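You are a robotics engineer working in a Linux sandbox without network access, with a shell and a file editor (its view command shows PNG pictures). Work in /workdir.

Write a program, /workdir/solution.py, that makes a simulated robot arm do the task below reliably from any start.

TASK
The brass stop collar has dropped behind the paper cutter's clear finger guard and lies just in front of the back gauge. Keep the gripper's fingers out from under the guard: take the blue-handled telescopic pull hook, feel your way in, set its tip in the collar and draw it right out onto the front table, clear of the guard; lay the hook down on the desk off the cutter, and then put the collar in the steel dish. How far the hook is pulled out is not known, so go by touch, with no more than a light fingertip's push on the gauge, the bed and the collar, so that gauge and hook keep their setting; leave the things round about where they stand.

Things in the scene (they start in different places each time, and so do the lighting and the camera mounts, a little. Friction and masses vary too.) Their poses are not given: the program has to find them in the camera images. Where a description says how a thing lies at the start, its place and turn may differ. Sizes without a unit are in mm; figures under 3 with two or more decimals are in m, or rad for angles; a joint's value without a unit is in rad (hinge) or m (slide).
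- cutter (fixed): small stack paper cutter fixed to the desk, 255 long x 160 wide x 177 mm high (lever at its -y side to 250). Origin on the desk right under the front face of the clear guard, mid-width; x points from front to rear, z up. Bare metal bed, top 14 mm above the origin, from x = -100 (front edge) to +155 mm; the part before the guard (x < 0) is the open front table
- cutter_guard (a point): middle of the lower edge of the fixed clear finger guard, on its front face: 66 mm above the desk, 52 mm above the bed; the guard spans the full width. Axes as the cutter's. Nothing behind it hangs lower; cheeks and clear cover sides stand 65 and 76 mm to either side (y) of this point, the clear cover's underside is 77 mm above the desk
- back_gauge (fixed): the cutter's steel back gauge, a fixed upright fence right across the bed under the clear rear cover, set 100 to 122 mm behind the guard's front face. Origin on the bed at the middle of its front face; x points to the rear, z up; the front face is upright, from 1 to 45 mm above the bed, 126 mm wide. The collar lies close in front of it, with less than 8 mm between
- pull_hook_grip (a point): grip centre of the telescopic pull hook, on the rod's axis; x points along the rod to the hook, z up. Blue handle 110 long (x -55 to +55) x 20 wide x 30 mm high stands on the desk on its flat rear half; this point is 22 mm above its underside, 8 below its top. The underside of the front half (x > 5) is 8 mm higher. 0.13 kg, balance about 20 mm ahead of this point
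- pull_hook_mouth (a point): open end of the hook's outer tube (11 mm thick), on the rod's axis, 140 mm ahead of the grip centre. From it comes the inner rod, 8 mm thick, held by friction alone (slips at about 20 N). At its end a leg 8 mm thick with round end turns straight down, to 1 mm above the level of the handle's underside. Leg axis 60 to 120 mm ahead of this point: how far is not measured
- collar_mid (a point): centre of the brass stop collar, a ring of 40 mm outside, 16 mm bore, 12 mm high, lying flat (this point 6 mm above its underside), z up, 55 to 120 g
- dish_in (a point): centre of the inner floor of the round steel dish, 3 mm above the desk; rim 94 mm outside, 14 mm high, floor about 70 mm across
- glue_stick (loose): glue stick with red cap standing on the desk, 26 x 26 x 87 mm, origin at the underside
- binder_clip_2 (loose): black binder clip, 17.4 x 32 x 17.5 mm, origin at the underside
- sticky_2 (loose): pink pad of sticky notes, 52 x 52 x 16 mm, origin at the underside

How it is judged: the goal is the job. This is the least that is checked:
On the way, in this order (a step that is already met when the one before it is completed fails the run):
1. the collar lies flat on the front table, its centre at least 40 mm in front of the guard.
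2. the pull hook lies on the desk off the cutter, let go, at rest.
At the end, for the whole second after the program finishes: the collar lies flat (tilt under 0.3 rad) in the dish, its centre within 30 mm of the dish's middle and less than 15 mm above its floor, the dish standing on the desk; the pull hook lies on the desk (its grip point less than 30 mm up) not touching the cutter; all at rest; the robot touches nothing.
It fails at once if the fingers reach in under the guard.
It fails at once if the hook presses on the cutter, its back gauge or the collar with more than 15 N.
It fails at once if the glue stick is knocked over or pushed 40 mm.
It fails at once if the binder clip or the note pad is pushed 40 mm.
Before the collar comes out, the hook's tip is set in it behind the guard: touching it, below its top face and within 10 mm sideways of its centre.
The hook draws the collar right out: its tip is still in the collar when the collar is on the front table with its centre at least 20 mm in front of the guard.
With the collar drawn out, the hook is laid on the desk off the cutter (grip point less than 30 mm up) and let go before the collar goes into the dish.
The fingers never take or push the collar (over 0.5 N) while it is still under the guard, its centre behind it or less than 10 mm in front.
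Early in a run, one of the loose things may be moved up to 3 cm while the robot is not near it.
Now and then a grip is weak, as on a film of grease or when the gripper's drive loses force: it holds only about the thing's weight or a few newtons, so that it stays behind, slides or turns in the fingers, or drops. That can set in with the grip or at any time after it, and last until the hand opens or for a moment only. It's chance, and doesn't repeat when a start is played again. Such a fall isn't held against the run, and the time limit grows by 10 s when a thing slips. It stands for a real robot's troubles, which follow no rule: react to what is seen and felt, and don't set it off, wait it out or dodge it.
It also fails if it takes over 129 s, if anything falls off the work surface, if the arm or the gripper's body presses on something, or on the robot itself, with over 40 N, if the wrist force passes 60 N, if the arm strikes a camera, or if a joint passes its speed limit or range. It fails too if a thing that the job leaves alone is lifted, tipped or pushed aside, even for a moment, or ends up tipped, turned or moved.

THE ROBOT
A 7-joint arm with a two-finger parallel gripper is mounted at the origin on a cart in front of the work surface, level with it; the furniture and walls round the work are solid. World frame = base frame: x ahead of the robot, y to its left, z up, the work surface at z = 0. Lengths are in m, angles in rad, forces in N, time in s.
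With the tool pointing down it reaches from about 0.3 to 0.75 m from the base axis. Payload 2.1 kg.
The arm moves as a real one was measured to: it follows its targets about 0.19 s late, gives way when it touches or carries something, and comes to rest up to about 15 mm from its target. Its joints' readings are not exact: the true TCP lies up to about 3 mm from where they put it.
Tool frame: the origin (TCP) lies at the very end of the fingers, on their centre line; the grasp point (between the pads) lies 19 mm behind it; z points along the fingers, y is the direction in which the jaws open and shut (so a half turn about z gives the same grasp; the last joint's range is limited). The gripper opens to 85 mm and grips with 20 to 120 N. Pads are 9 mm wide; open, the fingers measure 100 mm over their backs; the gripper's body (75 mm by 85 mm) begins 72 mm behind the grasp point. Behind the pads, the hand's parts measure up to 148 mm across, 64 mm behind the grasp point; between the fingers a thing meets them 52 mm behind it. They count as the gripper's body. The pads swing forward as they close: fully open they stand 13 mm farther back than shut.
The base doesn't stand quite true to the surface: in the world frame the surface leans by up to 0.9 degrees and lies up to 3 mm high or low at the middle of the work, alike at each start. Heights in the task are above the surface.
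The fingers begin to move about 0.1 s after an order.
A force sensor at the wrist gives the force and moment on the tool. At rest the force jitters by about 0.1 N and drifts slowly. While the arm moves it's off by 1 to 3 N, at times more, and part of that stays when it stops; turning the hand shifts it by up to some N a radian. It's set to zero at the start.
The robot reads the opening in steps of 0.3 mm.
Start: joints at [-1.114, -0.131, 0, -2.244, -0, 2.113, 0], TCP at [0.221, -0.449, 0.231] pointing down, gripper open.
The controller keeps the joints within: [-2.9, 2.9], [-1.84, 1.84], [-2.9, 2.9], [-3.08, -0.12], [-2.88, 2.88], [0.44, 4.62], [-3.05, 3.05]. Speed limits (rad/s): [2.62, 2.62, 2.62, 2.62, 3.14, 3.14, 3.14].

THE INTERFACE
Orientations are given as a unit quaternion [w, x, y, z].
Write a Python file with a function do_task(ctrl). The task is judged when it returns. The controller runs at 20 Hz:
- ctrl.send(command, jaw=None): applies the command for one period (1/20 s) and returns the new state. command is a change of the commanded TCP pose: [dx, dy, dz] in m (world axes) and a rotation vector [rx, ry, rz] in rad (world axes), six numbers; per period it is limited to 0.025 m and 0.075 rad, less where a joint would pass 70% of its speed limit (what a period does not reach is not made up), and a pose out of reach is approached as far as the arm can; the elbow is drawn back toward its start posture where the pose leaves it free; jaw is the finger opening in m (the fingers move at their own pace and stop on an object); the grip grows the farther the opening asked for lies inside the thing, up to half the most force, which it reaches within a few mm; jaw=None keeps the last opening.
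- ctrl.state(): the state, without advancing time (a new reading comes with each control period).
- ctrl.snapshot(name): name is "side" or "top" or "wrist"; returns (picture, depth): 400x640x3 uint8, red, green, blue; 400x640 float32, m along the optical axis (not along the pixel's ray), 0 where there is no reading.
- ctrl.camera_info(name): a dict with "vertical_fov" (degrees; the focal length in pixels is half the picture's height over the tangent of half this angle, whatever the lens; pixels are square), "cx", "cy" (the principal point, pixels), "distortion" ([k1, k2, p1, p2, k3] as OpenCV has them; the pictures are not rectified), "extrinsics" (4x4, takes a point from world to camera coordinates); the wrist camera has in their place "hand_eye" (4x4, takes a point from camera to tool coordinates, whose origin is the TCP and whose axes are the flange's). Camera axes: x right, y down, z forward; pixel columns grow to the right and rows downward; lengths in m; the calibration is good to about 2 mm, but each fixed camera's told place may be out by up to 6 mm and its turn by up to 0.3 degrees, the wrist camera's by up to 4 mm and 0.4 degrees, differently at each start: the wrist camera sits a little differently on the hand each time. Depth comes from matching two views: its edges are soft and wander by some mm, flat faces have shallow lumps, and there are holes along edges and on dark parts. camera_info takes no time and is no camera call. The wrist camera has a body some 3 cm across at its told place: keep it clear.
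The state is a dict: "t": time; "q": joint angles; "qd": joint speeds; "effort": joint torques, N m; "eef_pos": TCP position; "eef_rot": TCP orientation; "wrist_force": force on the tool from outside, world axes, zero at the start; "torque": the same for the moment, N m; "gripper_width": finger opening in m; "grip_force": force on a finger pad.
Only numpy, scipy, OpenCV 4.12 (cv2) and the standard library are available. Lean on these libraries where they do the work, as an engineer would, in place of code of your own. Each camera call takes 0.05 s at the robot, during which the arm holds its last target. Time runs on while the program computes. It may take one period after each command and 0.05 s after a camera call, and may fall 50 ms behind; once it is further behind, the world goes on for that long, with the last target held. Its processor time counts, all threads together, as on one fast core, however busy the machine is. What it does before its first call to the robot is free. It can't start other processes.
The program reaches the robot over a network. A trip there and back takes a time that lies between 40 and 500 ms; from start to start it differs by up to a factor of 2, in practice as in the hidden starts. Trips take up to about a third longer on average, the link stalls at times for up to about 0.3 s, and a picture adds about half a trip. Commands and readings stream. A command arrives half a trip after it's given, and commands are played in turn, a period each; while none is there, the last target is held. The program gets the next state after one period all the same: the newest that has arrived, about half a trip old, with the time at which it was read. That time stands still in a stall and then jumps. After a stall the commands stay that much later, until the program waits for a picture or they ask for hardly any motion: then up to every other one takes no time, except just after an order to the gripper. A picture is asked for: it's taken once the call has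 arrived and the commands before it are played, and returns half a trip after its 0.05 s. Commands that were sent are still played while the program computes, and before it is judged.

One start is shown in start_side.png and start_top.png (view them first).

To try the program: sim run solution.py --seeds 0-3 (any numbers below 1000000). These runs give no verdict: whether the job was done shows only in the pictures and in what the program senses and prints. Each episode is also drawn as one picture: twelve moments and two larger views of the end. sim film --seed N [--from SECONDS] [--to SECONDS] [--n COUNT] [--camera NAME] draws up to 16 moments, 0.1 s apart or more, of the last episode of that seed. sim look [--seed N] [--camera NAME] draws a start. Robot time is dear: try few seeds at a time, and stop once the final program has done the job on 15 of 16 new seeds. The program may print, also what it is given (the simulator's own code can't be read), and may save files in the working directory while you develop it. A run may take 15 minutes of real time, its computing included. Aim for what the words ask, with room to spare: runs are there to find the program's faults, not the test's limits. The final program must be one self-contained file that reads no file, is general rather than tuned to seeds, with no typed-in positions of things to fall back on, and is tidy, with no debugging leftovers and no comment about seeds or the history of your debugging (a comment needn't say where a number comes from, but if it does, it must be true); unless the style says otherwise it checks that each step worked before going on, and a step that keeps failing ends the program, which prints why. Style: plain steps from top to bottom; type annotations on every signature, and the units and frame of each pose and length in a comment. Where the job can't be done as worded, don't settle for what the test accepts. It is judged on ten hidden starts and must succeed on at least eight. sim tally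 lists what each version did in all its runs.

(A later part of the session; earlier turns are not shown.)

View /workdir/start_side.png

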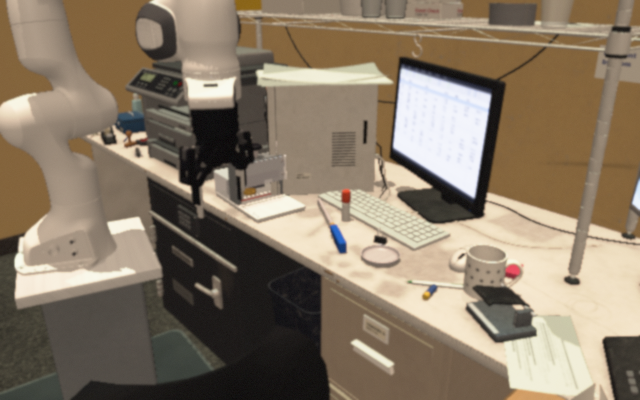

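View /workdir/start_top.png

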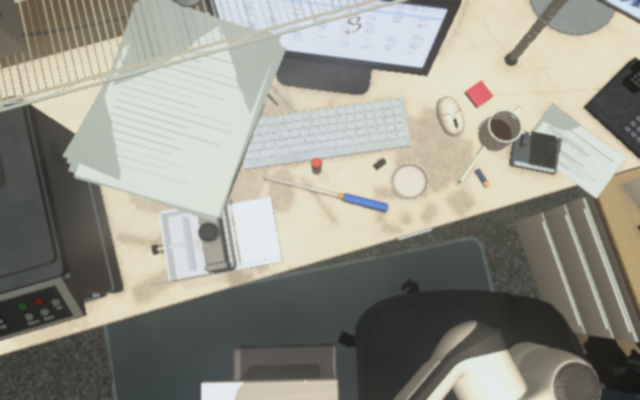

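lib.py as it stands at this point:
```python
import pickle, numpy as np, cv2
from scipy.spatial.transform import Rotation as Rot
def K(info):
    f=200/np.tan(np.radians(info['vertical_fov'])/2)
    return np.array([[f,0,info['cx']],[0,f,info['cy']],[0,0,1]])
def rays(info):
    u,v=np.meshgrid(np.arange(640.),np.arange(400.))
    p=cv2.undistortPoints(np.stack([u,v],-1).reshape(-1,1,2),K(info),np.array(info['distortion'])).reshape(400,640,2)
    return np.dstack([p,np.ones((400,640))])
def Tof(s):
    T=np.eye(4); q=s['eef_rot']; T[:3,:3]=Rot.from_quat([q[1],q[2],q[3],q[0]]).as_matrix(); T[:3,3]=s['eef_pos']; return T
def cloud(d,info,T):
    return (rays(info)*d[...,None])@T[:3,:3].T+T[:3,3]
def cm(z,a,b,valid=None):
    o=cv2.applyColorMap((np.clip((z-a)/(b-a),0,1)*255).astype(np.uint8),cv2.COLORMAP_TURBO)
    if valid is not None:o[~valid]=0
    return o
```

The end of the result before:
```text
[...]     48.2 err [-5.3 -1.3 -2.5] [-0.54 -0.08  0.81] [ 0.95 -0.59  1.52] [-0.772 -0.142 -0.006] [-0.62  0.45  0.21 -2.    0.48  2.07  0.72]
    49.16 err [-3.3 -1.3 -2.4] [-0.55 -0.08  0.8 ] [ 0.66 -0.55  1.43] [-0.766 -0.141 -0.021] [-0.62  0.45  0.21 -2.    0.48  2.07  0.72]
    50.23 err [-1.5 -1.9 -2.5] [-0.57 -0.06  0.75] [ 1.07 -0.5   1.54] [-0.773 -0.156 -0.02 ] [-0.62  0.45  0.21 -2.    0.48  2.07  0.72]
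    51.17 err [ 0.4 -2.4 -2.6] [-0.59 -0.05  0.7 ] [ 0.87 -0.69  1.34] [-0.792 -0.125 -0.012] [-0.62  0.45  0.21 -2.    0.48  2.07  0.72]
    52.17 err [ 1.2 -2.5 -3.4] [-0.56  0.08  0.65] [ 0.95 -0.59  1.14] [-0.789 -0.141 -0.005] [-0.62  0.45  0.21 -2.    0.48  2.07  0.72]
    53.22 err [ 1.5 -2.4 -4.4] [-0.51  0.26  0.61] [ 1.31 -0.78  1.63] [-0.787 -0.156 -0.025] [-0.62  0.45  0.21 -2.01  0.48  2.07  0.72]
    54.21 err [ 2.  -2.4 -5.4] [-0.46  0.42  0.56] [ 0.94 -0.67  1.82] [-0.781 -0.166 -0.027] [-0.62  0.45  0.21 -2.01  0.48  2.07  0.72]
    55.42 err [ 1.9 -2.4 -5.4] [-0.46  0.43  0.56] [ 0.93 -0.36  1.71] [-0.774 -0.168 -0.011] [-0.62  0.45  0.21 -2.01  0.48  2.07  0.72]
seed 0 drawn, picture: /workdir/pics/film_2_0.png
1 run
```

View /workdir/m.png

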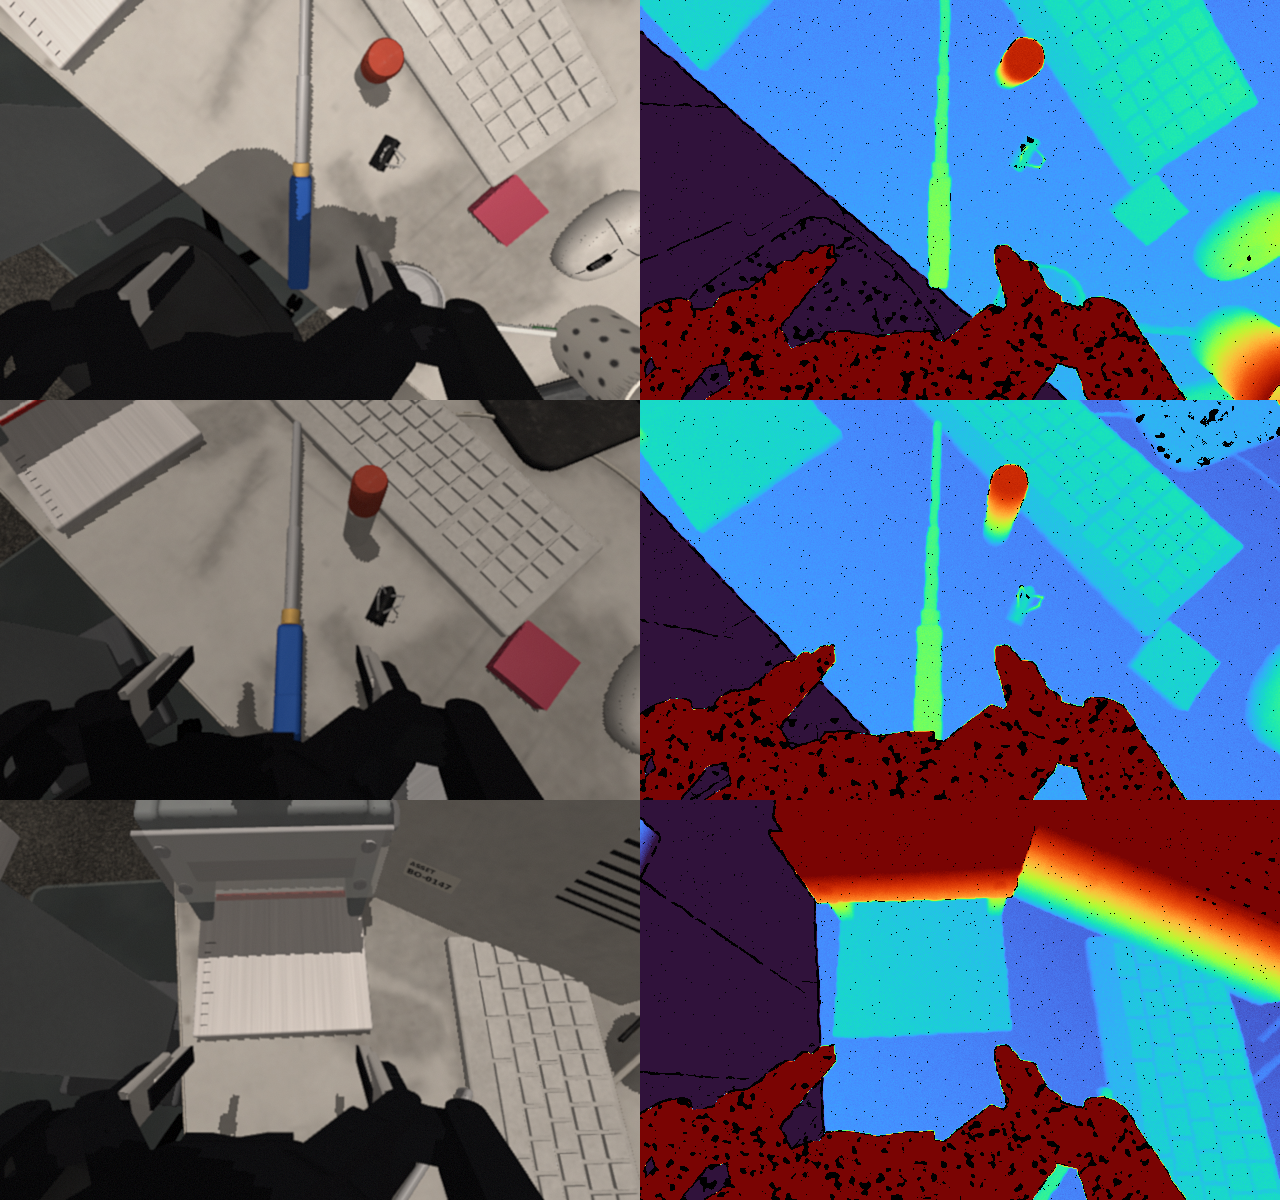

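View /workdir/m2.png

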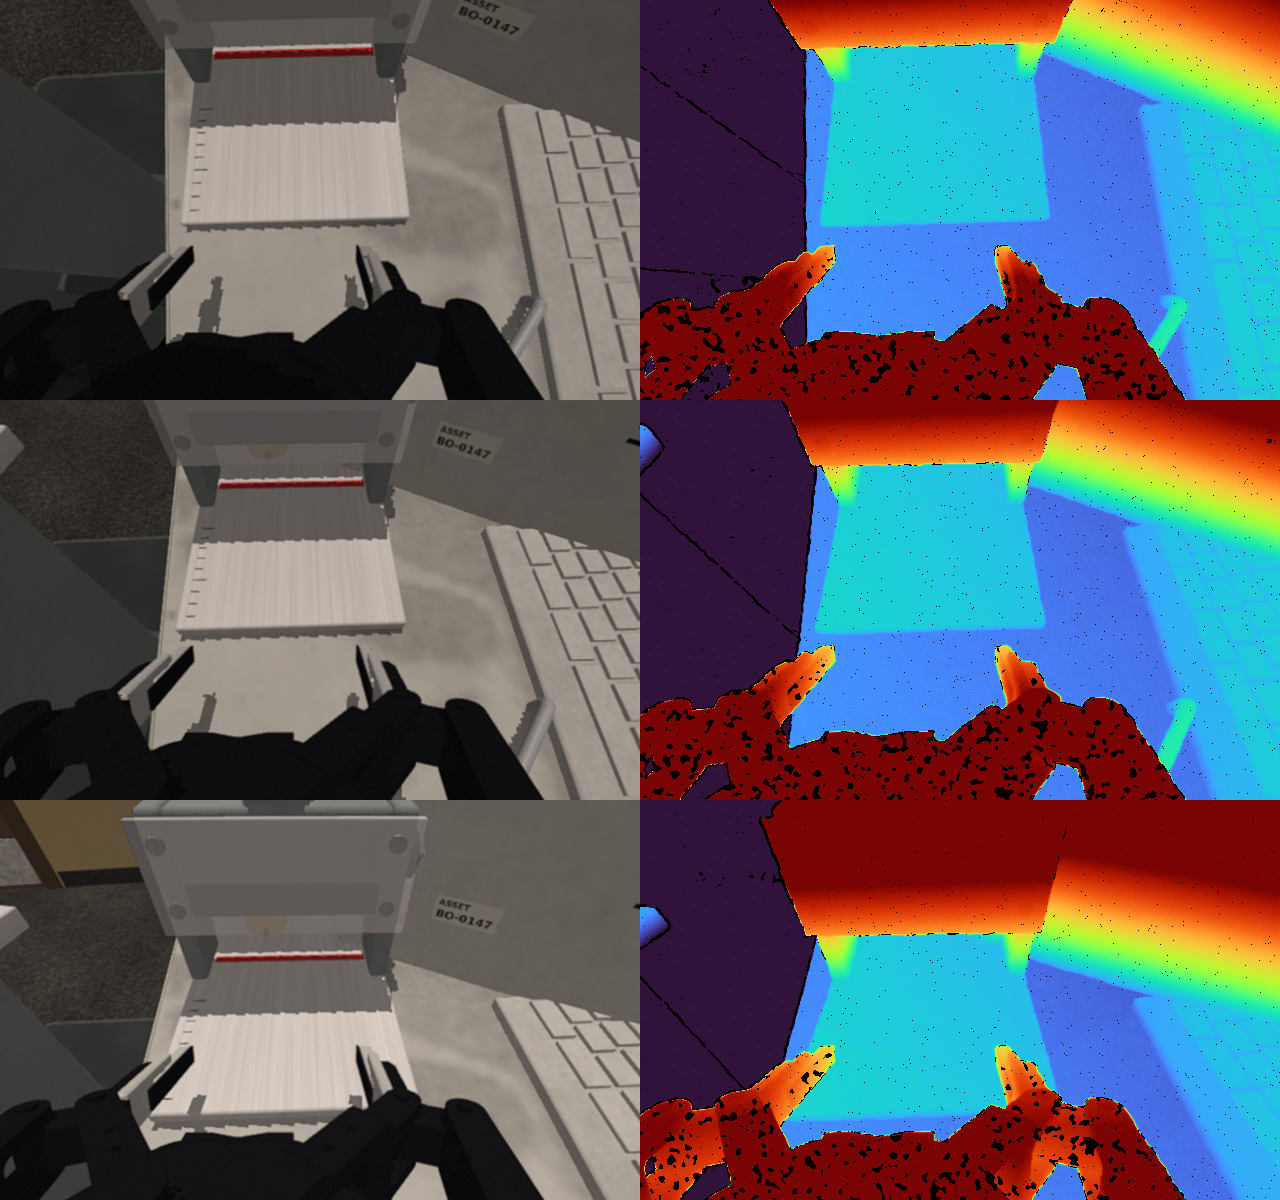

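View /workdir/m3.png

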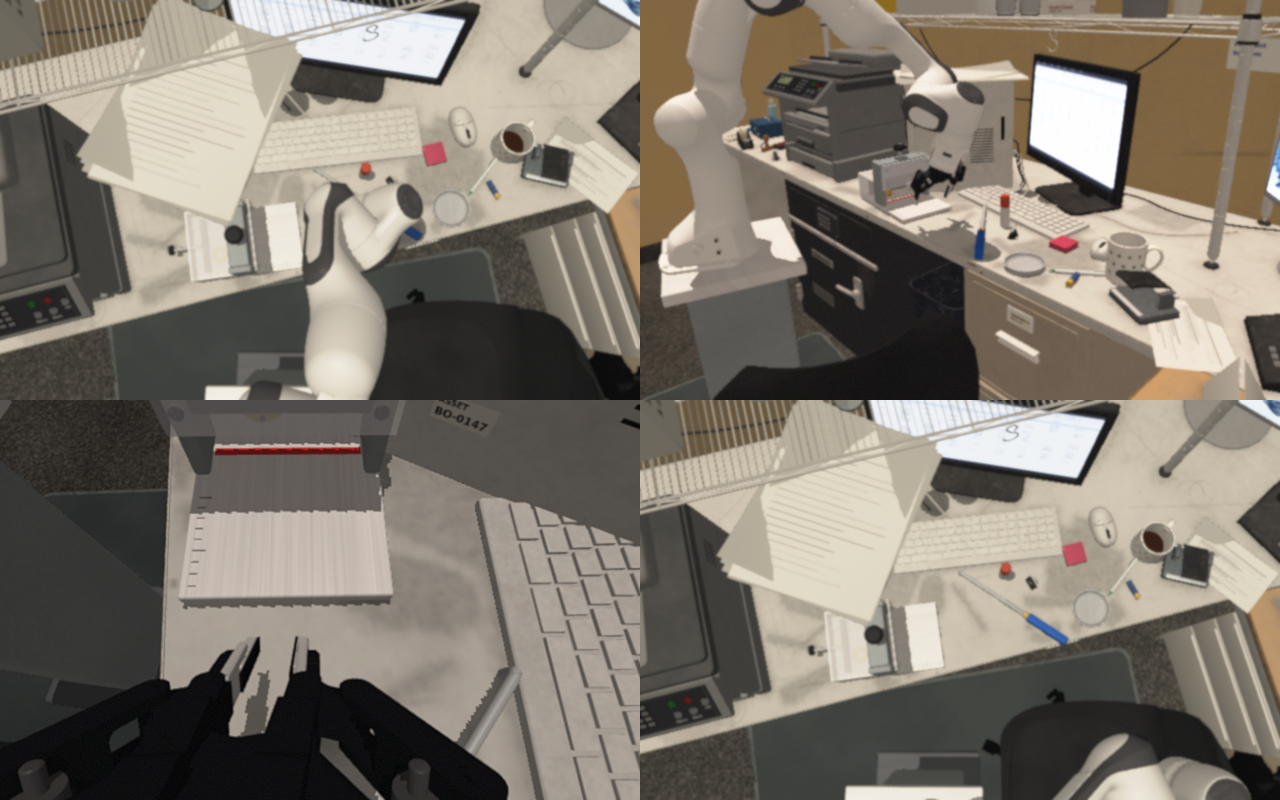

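```bash
cd /workdir; cat >> lib.py <<'E'
DH=[(0,.333,0),(0,0,-np.pi/2),(0,.316,np.pi/2),(.0825,0,np.pi/2),(-.0825,.384,-np.pi/2),(0,0,np.pi/2),(.088,0,np.pi/2)]
def fk(q,L=.107):
    T=np.eye(4);Z=[];O=[]
    for (a,d,al),t in zip(DH,q):
        ca,sa,c,s=np.cos(al),np.sin(al),np.cos(t),np.sin(t)
        T=T@np.array([[c,-s,0,a],[s*ca,c*ca,-sa,-d*sa],[s*sa,c*sa,ca,d*ca],[0,0,0,1]]);Z.append(T[:3,2]);O.append(T[:3,3])
    T=T.copy();T[:3,3]+=L*T[:3,2];Z=np.array(Z);O=np.array(O)
    return T,np.vstack([np.cross(Z,T[:3,3]-O).T,Z.T])
def plot(series,fn='m.png',W=1600,h=150):
    cols=[(0,0,255),(0,160,0),(255,0,0),(0,160,200),(200,0,200),(160,160,0),(0,0,0)]
    ims=[]
    for name,t,Y in series:
        Y=np.array(Y,float).reshape(len(t),-1);t=np.array(t);im=np.full((h,W,3),255,np.uint8);lo,hi=np.nanmin(Y),np.nanmax(Y)+1e-9
        X=lambda t_:((t_-t[0])/(t[-1]-t[0])*(W-1))
        st=1 if t[-1]-t[0]<40 else 5
        for k in range(int(t[0])+1,int(t[-1])+1):
            if k%st==0: cv2.line(im,(int(X(k)),0),(int(X(k)),h),(225,225,225));cv2.putText(im,str(k),(int(X(k)),h-2),0,.35,(0,0,0))
        if lo<0<hi: y0=int((hi)/(hi-lo)*(h-1));cv2.line(im,(0,y0),(W,y0),(180,180,180))
        for j in range(Y.shape[1]): cv2.polylines(im,[np.c_[X(t),(hi-Y[:,j])/(hi-lo)*(h-1)].astype(np.int32)],False,cols[j])
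        cv2.putText(im,f'{name} [{lo:.3f},{hi:.3f}]',(5,12),0,.45,(0,0,0));im[-1]=0;ims.append(im)
    cv2.imwrite(fn,np.vstack(ims))
E
python3 -c "
from lib import *
log,sh=pickle.load(open('d/p1.pkl','rb'))
S=[l[2] for l in log];t=np.array([s['t'] for s in S])
for i in (0,100,300,600):
  T,J=fk(S[i]['q']);print((np.linalg.inv(T)@Tof(S[i])).round(4)[:3])
P=np.array([l[0] for l in log]);R=Rot.from_quat([l[1] for l in log])
E=np.array([s['eef_pos'] for s in S])-P
ER=(Rot.from_matrix([Tof(s)[:3,:3] for s in S])*R.inv()).as_rotvec()
g=lambda k:np.array([s[k] for s in S])
k=t>25.5
plot([('err',t[k],E[k]*1e3),('rot',t[k],np.degrees(ER[k])),('cmd',t[k],(P[k]-P[k][-1])*1e3),('dq',t[k],g('q')[k]-g('q')[k][-1]),('dq',t[t>30],g('q')[t>30]-g('q')[k][-1]),('eff',t[t>30],g('effort')[t>30]-g('effort')[t>30].mean(0)),('F',t,g('wrist_force')),('M',t[k],g('torque')[k]-g('torque')[k].mean(0)),('dt',t[1:],np.diff(t).clip(0,.3))])
print(g('wrist_force')[t>31].std(0),g('torque')[t>31].std(0))
"
```

View /workdir/m.png

```text
[[ 1.     -0.     -0.      0.    ]
 [ 0.      1.     -0.     -0.    ]
 [ 0.      0.      1.      0.1914]]
[[ 1.     -0.     -0.     -0.    ]
 [ 0.      1.      0.      0.    ]
 [ 0.     -0.      1.      0.1914]]
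[[ 1.     -0.     -0.     -0.    ]
 [ 0.      1.     -0.     -0.    ]
 [ 0.      0.      1.      0.1914]]
[[ 1.     -0.     -0.     -0.    ]
 [-0.      1.     -0.     -0.    ]
 [ 0.      0.      1.      0.1914]]
[0.18619536 0.14041517 0.19423473] [0.01014864 0.01355669 0.00872893]
```

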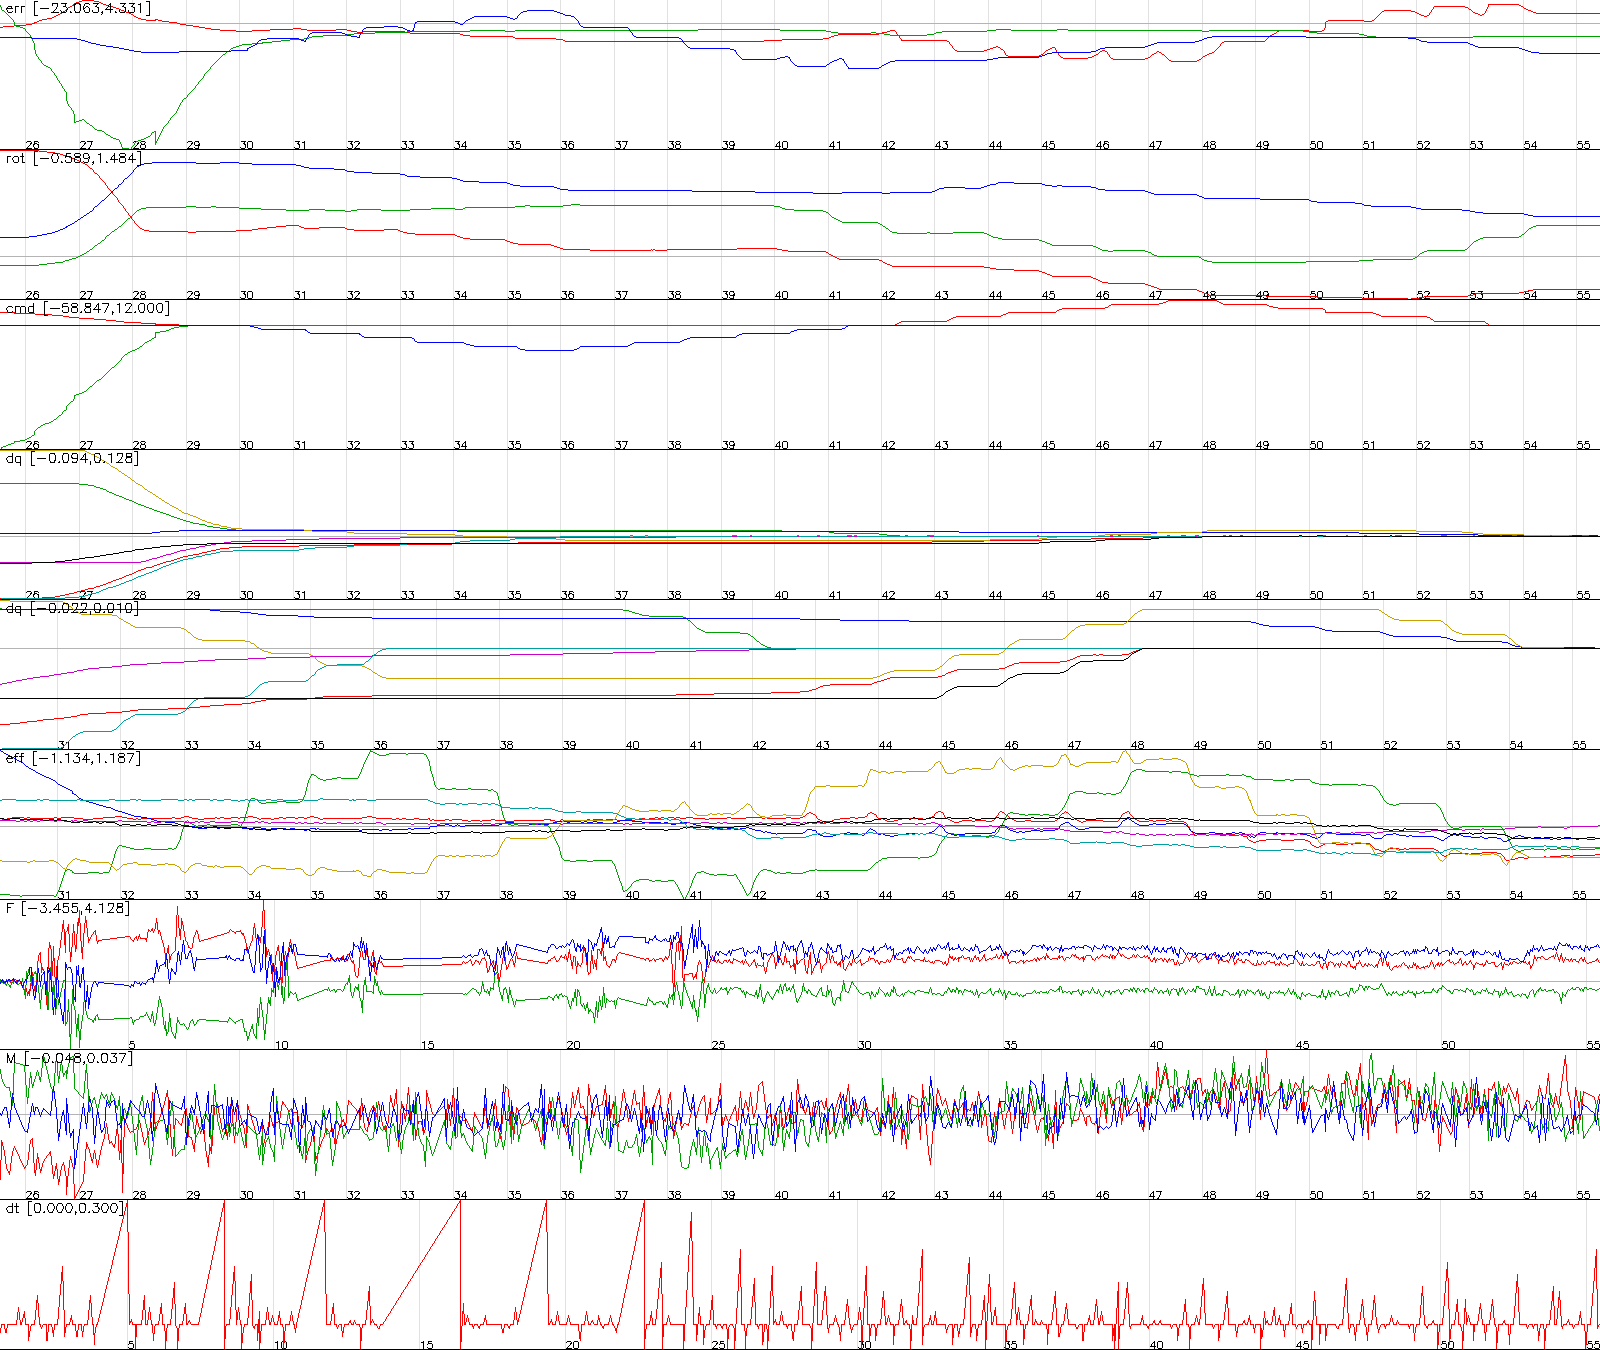

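```bash
cd /workdir; cat > ident.py <<'E'
from lib import *
from scipy.optimize import least_squares
np.set_printoptions(precision=3,suppress=True,linewidth=160)
L=.107+.1914
log,sh=pickle.load(open('d/p1.pkl','rb'))
S=[l[2] for l in log];t=np.array([s['t'] for s in S]);g=lambda k:np.array([s[k] for s in S])
P=np.array([l[0] for l in log]);R=Rot.from_quat([l[1] for l in log]).as_matrix();Q=g('q');EF=g('effort')
def frames(q):
    T=np.eye(4);o=[]
    for (a,d,al),t in zip(DH,q):
        ca,sa,c,s=np.cos(al),np.sin(al),np.cos(t),np.sin(t)
        T=T@np.array([[c,-s,0,a],[s*ca,c*ca,-sa,-d*sa],[s*sa,c*sa,ca,d*ca],[0,0,0,1]]);o.append(T)
    return o
def Yg(q):
    F=frames(q);Y=np.zeros((7,28));G=np.array([0,0,9.81])
    for i in range(7):
        for j in range(i+1):
            z=F[j][:3,2];Y[j,4*i]=z@np.cross(F[i][:3,3]-F[j][:3,3],G)
            for k in range(3):Y[j,4*i+1+k]=z@np.cross(F[i][:3,k],G)
    return Y
def err(p,Rm,T): return np.r_[p-T[:3,3],Rot.from_matrix(Rm@T[:3,:3].T).as_rotvec()]
q0=np.array([-1.114,-.131,0,-2.244,0,2.113,0])
def qd_sim(k):
    q=q0.copy();o=[]
    for p,Rm in zip(P,R):
        T,J=fk(q,L);Jp=np.linalg.pinv(J);q=q+Jp@err(p,Rm,T)+(np.eye(7)-Jp@J)@(k*(q0-q))
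        T,J=fk(q,L);q=q+np.linalg.pinv(J)@err(p,Rm,T);o.append(q)
    return np.array(o)
st=[i for i in range(16,len(P)) if np.abs(P[i]-P[i-15]).max()<1e-9 and np.abs(R[i]-R[i-15]).max()<1e-9]
print(len(st))
for k in (.005,.01,.02,.03,.05,.1,.2):
    QD=qd_sim(k);A=[];b=[]
    for i in st:
        T,J=fk(Q[i],L);Tf,Jf=fk(Q[i],.107);d=QD[i]-Q[i]
        A.append(np.c_[np.diag(d),Jf[:3].T@Jf[:3]@d,J[:3].T@J[:3]@d,J[3:].T@J[3:]@d,Yg(Q[i])]);b.append(EF[i])
    A=np.vstack(A);b=np.concatenate(b);x=np.linalg.lstsq(A,b,rcond=1e-8)[0]
    print(k,x[:10],(A@x-b).reshape(-1,7).std(0), (QD-Q)[st[-1]])
E
python3 ident.py
```

```text
120
0.005 [ -3.289   8.547   3.837  36.808   8.954  24.279  -0.829 283.383   1.912  11.725] [0.621 0.339 0.505 0.209 0.324 0.115 0.144] [-0.094 -0.011  0.096 -0.022 -0.025  0.016  0.021]
0.01 [ -5.004  15.391   0.4    28.553  13.992  22.149   1.426 363.27   -3.532  16.009] [0.61  0.259 0.494 0.118 0.291 0.073 0.089] [-0.093 -0.011  0.095 -0.022 -0.024  0.016  0.021]
0.02 [ -6.222  20.908  -5.936  25.621   6.309  18.442   1.768 364.055   3.493  17.962] [0.597 0.238 0.461 0.105 0.295 0.076 0.077] [-0.093 -0.011  0.095 -0.022 -0.024  0.016  0.021]
0.03 [ -6.136  22.672  -5.706  24.946   4.712  17.87    2.201 355.716  10.364  17.305] [0.598 0.235 0.451 0.103 0.302 0.082 0.077] [-0.093 -0.011  0.095 -0.022 -0.024  0.016  0.021]
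0.05 [ -5.596  24.445  -5.085  24.331   4.544  17.882   2.843 341.15   22.617  16.055] [0.607 0.232 0.443 0.102 0.311 0.086 0.078] [-0.093 -0.011  0.096 -0.022 -0.024  0.016  0.021]
0.1 [ -5.025  25.852  -4.613  23.838   4.822  18.219   3.346 328.233  33.412  14.925] [0.615 0.23  0.439 0.101 0.318 0.088 0.081] [-0.093 -0.011  0.096 -0.022 -0.024  0.016  0.021]
0.2 [ -4.898  26.155  -4.517  23.733   4.899  18.314   3.445 325.428  35.7    14.683] [0.616 0.229 0.438 0.101 0.32  0.088 0.081] [-0.093 -0.011  0.096 -0.022 -0.024  0.016  0.021]
```

```bash
cd /workdir; python3 - <<'E'
src=open('ident.py').read().split('for k in (.005')[0]
exec(src)
from scipy.linalg import null_space
def parts(i):
    T,J=fk(Q[i],L);Tf,Jf=fk(Q[i],.107);e=err(P[i],R[i],T);return J,Jf,np.linalg.pinv(J)@e,null_space(J)[:,0]*np.sign(null_space(J)[2,0]),Yg(Q[i])
D=[parts(i) for i in st]
def res(x,full=False):
    A=[];b=[]
    for i,(J,Jf,d,n,Y) in zip(st,D):
        Kq=np.diag(x[:7]);Km=Kq+x[7]*Jf[:3].T@Jf[:3]+x[8]*J[:3].T@J[:3]+x[9]*J[3:].T@J[3:]
        v=Kq@n;Pn=np.eye(7)-np.outer(v,v)/(v@v)
        A.append(Pn@Y);b.append(Pn@(EF[i]-Km@d))
    A=np.vstack(A);b=np.concatenate(b);th=np.linalg.lstsq(A,b,rcond=1e-6)[0]
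    return (th,b-A@th) if full else b-A@th
for x0 in ([40,30,50,25,35,25,10,400,0,15],[40,30,50,25,35,25,10,750,0,15],[40,30,50,25,35,25,10,0,400,15]):print(res(np.array(x0,float)).reshape(-1,7).std(0))
r=least_squares(res,[40,30,50,25,35,25,10,400,0,15.]);print(r.x,r.fun.reshape(-1,7).std(0))
th,_=res(r.x,True)
tau=np.array([EF[i]-Yg(Q[i])@th for i in range(len(Q))])
qd=g('qd')
plot([(f'j{j+1}',t,np.c_[tau[:,j].clip(-2.5,2.5),(qd[:,j]*20).clip(-1,1)]) for j in range(7)])
for i in st[::6]:
    J,Jf,d,n,Y=parts(i);print(round(t[i],1),Q[i],n,n@(q0-Q[i]))
E
```

View /workdir/m.png

```text
120
[0.203 0.202 0.15  0.133 0.098 0.076 0.046]
[0.335 0.467 0.262 0.455 0.1   0.15  0.047]
[0.559 0.267 0.482 0.341 0.305 0.395 0.054]
[ 35.254  29.655  47.13   23.19   35.041  25.286  11.713 313.581   7.181   9.799] [0.193 0.181 0.135 0.102 0.069 0.054 0.042]
3.8 [-0.632  0.291  0.188 -1.959 -0.054  2.233  1.716] [-0.652  0.036  0.692  0.003 -0.255 -0.009  0.171] -0.13823502154399178
7.2 [-0.816  0.406  0.186 -1.964  0.536  2.254  1.148] [-0.626  0.041  0.675 -0.028 -0.316  0.115  0.194] -0.02302185356264695
10.5 [-0.673  0.284  0.316 -2.088  0.449  2.082  0.866] [-0.664  0.057  0.696 -0.017 -0.211  0.076  0.146] 0.022911868871123467
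13.5 [-0.585  0.382  0.231 -2.119  0.451  2.172  0.793] [-0.648  0.052  0.669 -0.023 -0.286  0.098  0.194] 0.13391992364127686
18.1 [-0.649  0.518  0.205 -1.987  0.557  1.988  0.664] [-0.621  0.057  0.664 -0.031 -0.321  0.148  0.209] 0.18168912929156664
21.6 [-0.725  0.656  0.281 -1.922  0.652  1.842  0.608] [-0.596  0.097  0.647 -0.038 -0.352  0.203  0.223] 0.13508992351023244
24.9 [-0.719  0.535  0.214 -1.881  0.445  1.967  0.681] [-0.607  0.062  0.669 -0.027 -0.34   0.121  0.221] 0.0834152359760989
30.0 [-0.638  0.462  0.214 -1.998  0.469  2.044  0.713] [-0.629  0.055  0.67  -0.026 -0.309  0.116  0.206] 0.1357255035850381
31.2 [-0.636  0.462  0.214 -2.     0.472  2.046  0.713] [-0.629  0.055  0.67  -0.026 -0.309  0.117  0.206] 0.13798044932306333
34.1 [-0.633  0.462  0.213 -2.008  0.475  2.056  0.713] [-0.629  0.055  0.669 -0.026 -0.31   0.118  0.207] 0.1408768082258736
37.2 [-0.632  0.462  0.212 -2.016  0.476  2.065  0.713] [-0.63   0.055  0.667 -0.026 -0.312  0.118  0.208] 0.14215897926318105
40.2 [-0.632  0.461  0.212 -2.016  0.477  2.065  0.713] [-0.63   0.055  0.668 -0.026 -0.311  0.118  0.207] 0.1425246985081735
43.2 [-0.63   0.453  0.211 -2.016  0.478  2.065  0.713] [-0.631  0.054  0.669 -0.026 -0.307  0.116  0.204] 0.1451488082154426
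46.1 [-0.625  0.453  0.211 -2.009  0.478  2.065  0.718] [-0.63   0.054  0.67  -0.026 -0.308  0.116  0.204] 0.14752292222768545
49.1 [-0.622  0.453  0.211 -2.001  0.478  2.065  0.724] [-0.63   0.054  0.671 -0.026 -0.308  0.116  0.204] 0.1487288539022805
52.1 [-0.622  0.453  0.208 -2.003  0.478  2.065  0.724] [-0.63   0.053  0.671 -0.026 -0.308  0.116  0.204] 0.15121080420931732
54.3 [-0.622  0.453  0.205 -2.009  0.478  2.065  0.724] [-0.631  0.052  0.67  -0.026 -0.307  0.116  0.204] 0.153241006772327
54.6 [-0.622  0.453  0.205 -2.009  0.478  2.065  0.724] [-0.631  0.052  0.67  -0.026 -0.307  0.116  0.204] 0.15325303803605886
54.9 [-0.622  0.453  0.205 -2.009  0.478  2.065  0.724] [-0.631  0.052  0.67  -0.026 -0.307  0.116  0.204] 0.15330945004087834
55.0 [-0.622  0.453  0.205 -2.009  0.478  2.065  0.724] [-0.631  0.052  0.67  -0.026 -0.307  0.116  0.204] 0.15331579277300916
```

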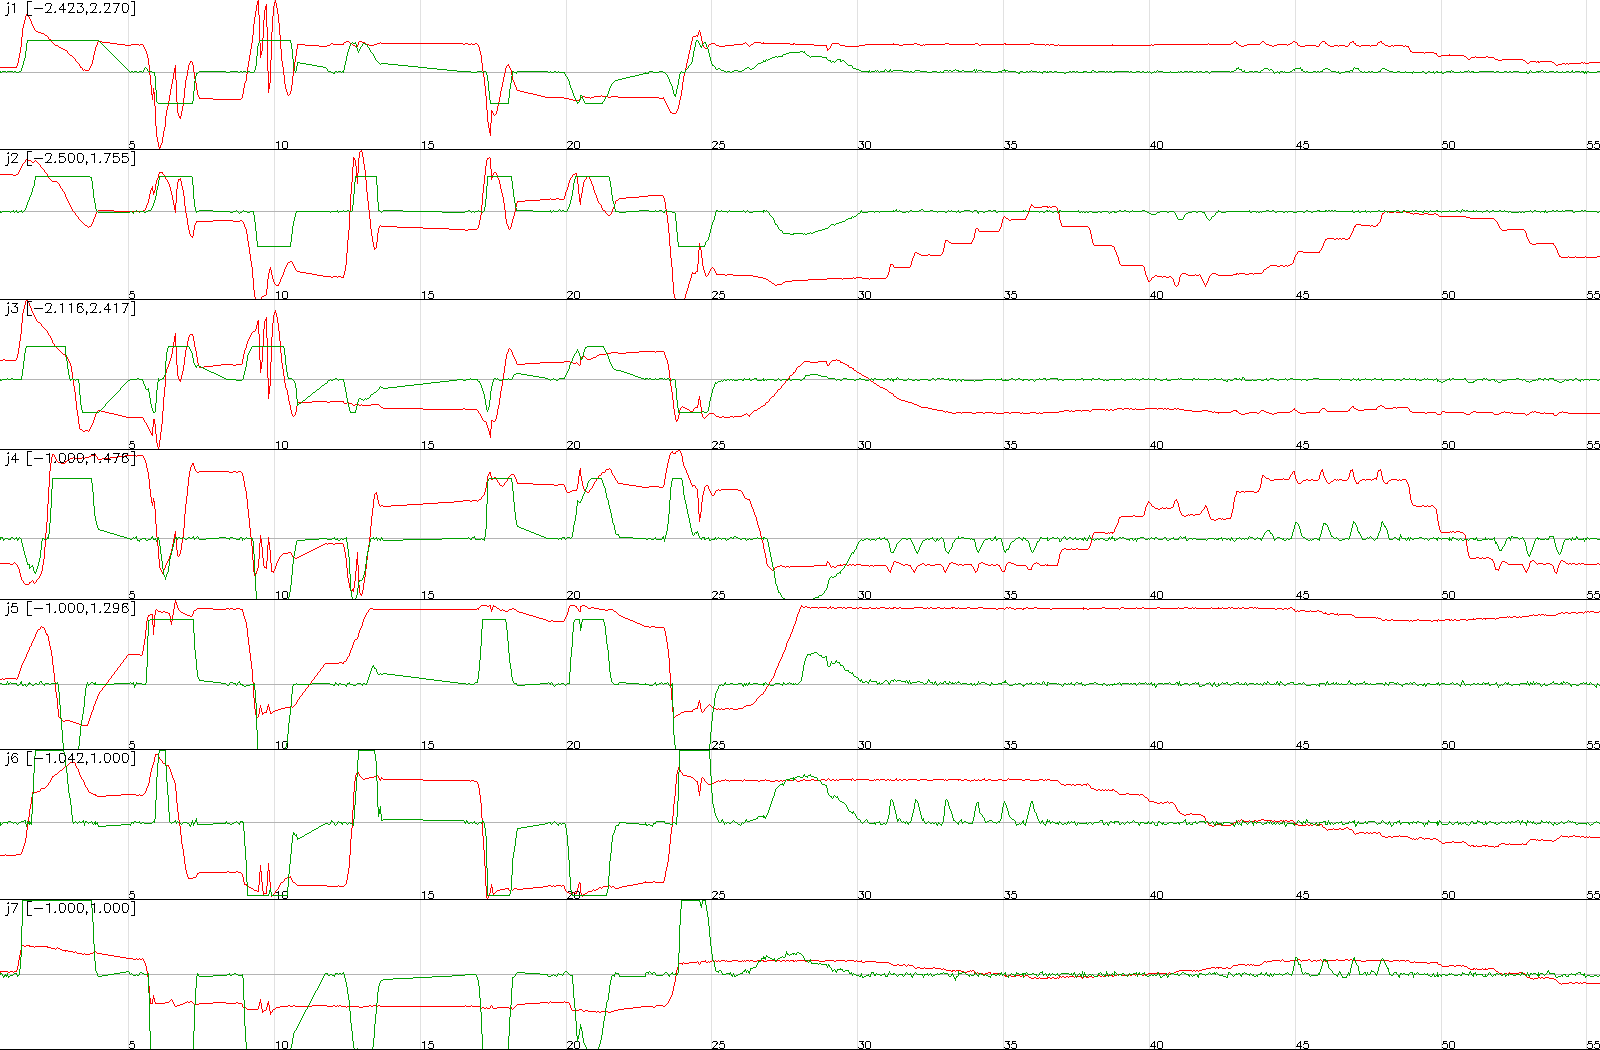

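```bash
cd /workdir; cat > fake.py <<'E'
from lib import *
L=.2984
KQ=np.array([40,30,50,25,35,25,10.]);KX=np.array([400]*3+[15]*3);DQ=np.array([4,6,5,5,3,2,1.]);DX=np.array([37]*3+[2]*3)
Q0=np.array([-1.114,-.131,0,-2.244,0,2.113,0])
class Fake:
    def __init__(s,q,seed=0,fs=1,delay=10):
        s.r=np.random.default_rng(seed);s.q=np.array(q);s.qd=s.q.copy();s.v=np.zeros(7);s.T=fk(s.q,L)[0];s.t=0
        s.f=np.array([.86,1.25,.85,.72,.85,.72,.3])*fs*s.r.uniform(.9,1.1,7);s.cq=[np.zeros(6)]*(delay//2);s.sq=[s.read()]*(delay-delay//2);s.true=[]
    def read(s):
        T=fk(s.q,L)[0];x=Rot.from_matrix(T[:3,:3]).as_quat()
        return dict(t=s.t,q=s.q.copy(),qd=s.v.copy(),eef_pos=T[:3,3],eef_rot=x[[3,0,1,2]],wrist_force=np.zeros(3),torque=np.zeros(3),gripper_width=.02,grip_force=0)
    def state(s): return s.sq[0]
    def camera_info(s,n): return None
    def send(s,c,jaw=None):
        s.cq.append(np.array(c));c=s.cq.pop(0)
        s.T[:3,3]+=c[:3];s.T[:3,:3]=Rot.from_rotvec(c[3:]).as_matrix()@s.T[:3,:3]
        for k in range(2):
            T,J=fk(s.qd,L);Jp=np.linalg.pinv(J);e=np.r_[s.T[:3,3]-T[:3,3],Rot.from_matrix(s.T[:3,:3]@T[:3,:3].T).as_rotvec()]
            s.qd=s.qd+Jp@e+(k==0)*(np.eye(7)-Jp@J)@(.03*(np.array([-.62,.45,.2,-2,.48,2.06,.72])-s.qd))
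        J=fk(s.q)[1];Jt=fk(s.q,L)[1];Km=np.diag(KQ)+J.T@(KX[:,None]*J);D=np.diag(DQ)+J.T@(DX[:,None]*J)
        M=np.diag([.6,.8,.5,.3,.1,.1,.08])+3.5*J[:3].T@J[:3];h=.0125;A=M+h*D+h*h*Km
        for k in range(4):
            b=M@s.v+h*(Km@(s.qd-s.q)+Jt[:3].T@[0,0,-1.3]);v=s.v.copy()
            for it in range(12):
                for j in range(7):
                    r=b[j]-A[j]@v+A[j,j]*v[j];v[j]=np.sign(r)*max(abs(r)-h*s.f[j],0)/A[j,j]
            s.v=v;s.q=s.q+h*v
        s.t+=.05;s.sq.append(s.read());s.sq.pop(0);s.true.append(fk(s.q,L)[0]);return s.sq[0]
E
cat > tune.py <<'E'
from fake import *
import sys
from multiprocessing import Pool
F=np.array([.86,1.25,.85,.72,.85,.72,.3])
def diff(A,B): return np.r_[A[:3,3]-B[:3,3],Rot.from_matrix(A[:3,:3]@B[:3,:3].T).as_rotvec()]
def hand(yaw,tilt):
    f=np.array([np.cos(yaw),np.sin(yaw),0]);u=np.array([0,0,1.])
    z=f*np.sin(tilt)-u*np.cos(tilt); x=-(f*np.cos(tilt)+u*np.sin(tilt))
    return np.c_[x,np.cross(z,x),z]
def run(a):
    gam,eps,gi,gr,kp,seed,fs,delay=a
    c=Fake([-.62,.45,.2,-2,.48,2.06,.72],seed,fs,delay);s=c.state()
    yaw=np.radians(96+seed*4);f=np.array([np.cos(yaw),np.sin(yaw),0]);R=hand(yaw,np.radians(40));off=np.eye(4);off[:3,3]=R.T@(f*.21)
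    C=dict(cmd=Tof(s),bias=np.zeros(6),ass=np.zeros(6),trail=[],s=s,goal=Tof(s)@off);G=[]
    def step(goal):
        s=C['s'];T=Tof(s)@off;C['goal']=goal;C['trail']=(C['trail']+[goal])[-22:];G.append(goal[:3,3])
        Tf,Jf=fk(s['q']);J=Jf.copy();J[:3]+=np.cross(Jf[3:].T,T[:3,3]-Tf[:3,3]).T
        Km=np.diag(KQ)+Jf.T@(KX[:,None]*Jf)
        sg=np.clip(np.linalg.pinv(J)@diff(goal,T)/eps,-1,1)
        e=min((diff(g,T) for g in C['trail']),key=lambda e:np.linalg.norm(e*[1,1,1,.1,.1,.1]))
        C['ass']+=.4*(J@np.linalg.solve(Km,gam*F*sg)+kp*e*[1,1,1,0,0,0]-C['ass'])
        C['bias']+=.05*np.array([gi]*3+[gr]*3)*np.clip(e,[-.004]*3+[-.02]*3,[.004]*3+[.02]*3)
        x=C['bias']+C['ass'];W=goal.copy();W[:3,3]+=x[:3];W[:3,:3]=Rot.from_rotvec(x[3:]).as_matrix()@W[:3,:3];W=W@np.linalg.inv(off)
        C['s']=c.send(diff(W,C['cmd']));C['cmd']=W
    def move(p,T,wait=0,Rn=R,lin=False):
        g0=C['goal'];g=np.eye(4);g[:3,:3]=Rn;g[:3,3]=p;d=diff(g,g0);n=int(T*20)
        for i in range(1,n+1):
            a=i/n if lin else .5-.5*np.cos(np.pi*i/n);W=g0.copy();W[:3,3]+=a*d[:3];W[:3,:3]=Rot.from_rotvec(a*d[3:]).as_matrix()@W[:3,:3];step(W)
        for i in range(wait):step(g)
        return len(G)
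    o=np.array([.495,.043,0]);u=np.array([0,0,1]);l=np.cross(u,f)
    move(o-.05*f+.12*u+.04*l,1.5,20,hand(yaw,np.radians(56)))
    i0=move(o-.05*f+.025*u,1.5,25);i1=move(o-.05*f+.011*u,2.5,lin=True);i2=move(o-.05*f+.032*u,.8,20)
    i3=move(o+.09*f+.032*u,3.5);i4=move(o+.108*f+.032*u,2.5,lin=True);i5=move(o+.085*f+.032*u,1,30);i6=move(o+.085*f+.015*u,3,15,lin=True);i7=move(o-.06*f+.017*u,4,15)
    P=np.array([(T@off)[:3,3] for T in c.true]);E=(P-np.array(G))@np.c_[f,l,u]*1e3
    return E,[i0,i1,i2,i3,i4,i5,i6,i7],np.r_[np.abs(E[i2+25:i4,1:]).max(0),np.abs(E[i4:i5,2]).max(),np.abs(E[i5+15:i5+45,:2]).max(0),np.abs(E[i6+15:i7,2]).max()]
if __name__=='__main__':
  np.set_printoptions(precision=1,suppress=True)
  with Pool(4) as p:
    for par in eval(sys.argv[1]):
        r=p.map(run,[par+x for x in [(0,1,10),(1,.8,12),(2,1.2,10),(3,1,6),(4,.9,13),(1,1.1,8),(2,1,12),(3,1.3,12)]]);m=np.array([x[2] for x in r]);print(par,m.mean(0),m.max(0))
    plot([(str(x[1]),np.arange(len(x[0]))*.05,x[0].clip(-6,6)) for x in r[:4]],h=220)
E
export OMP_NUM_THREADS=1; time python3 tune.py "[(0,.002,.8,.5,0),(.7,.002,.8,.5,0),(.7,.002,.5,.3,0),(.85,.002,.6,.3,0),(.7,.005,.6,.3,0),(.7,.002,.8,.3,.3),(.7,.001,.6,.3,0)]"
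```

View /workdir/m.png

```text
(0, 0.002, 0.8, 0.5, 0) [10.8  3.9  1.   3.7  6.4  1. ] [14.2  5.3  1.6  7.5  8.4  2.8]
(0.7, 0.002, 0.8, 0.5, 0) [3.1 1.4 0.9 1.2 1.1 2.3] [5.7 4.3 1.8 2.3 2.5 3.7]
(0.7, 0.002, 0.5, 0.3, 0) [3.3 2.  1.  1.5 1.5 1.8] [6.1 3.  2.8 1.9 3.5 3.1]
(0.85, 0.002, 0.6, 0.3, 0) [3.2 1.8 1.5 1.5 1.2 2.3] [9.4 6.  7.5 2.2 2.6 9.1]
(0.7, 0.005, 0.6, 0.3, 0) [4.4 1.8 0.9 1.9 1.7 2.2] [7.5 3.4 1.3 3.2 3.3 2.9]
(0.7, 0.002, 0.8, 0.3, 0.3) [163.2 155.2 129.4  84.8 151.3 183. ] [1283.6 1234.2 1030.2  668.9 1203.9 1445.1]
(0.7, 0.001, 0.6, 0.3, 0) [3.2 1.5 0.8 1.4 1.5 1.4] [5.8 2.6 1.2 2.5 2.8 2.1]

real	0m31.204s
user	1m50.759s
sys	0m0.105s
```

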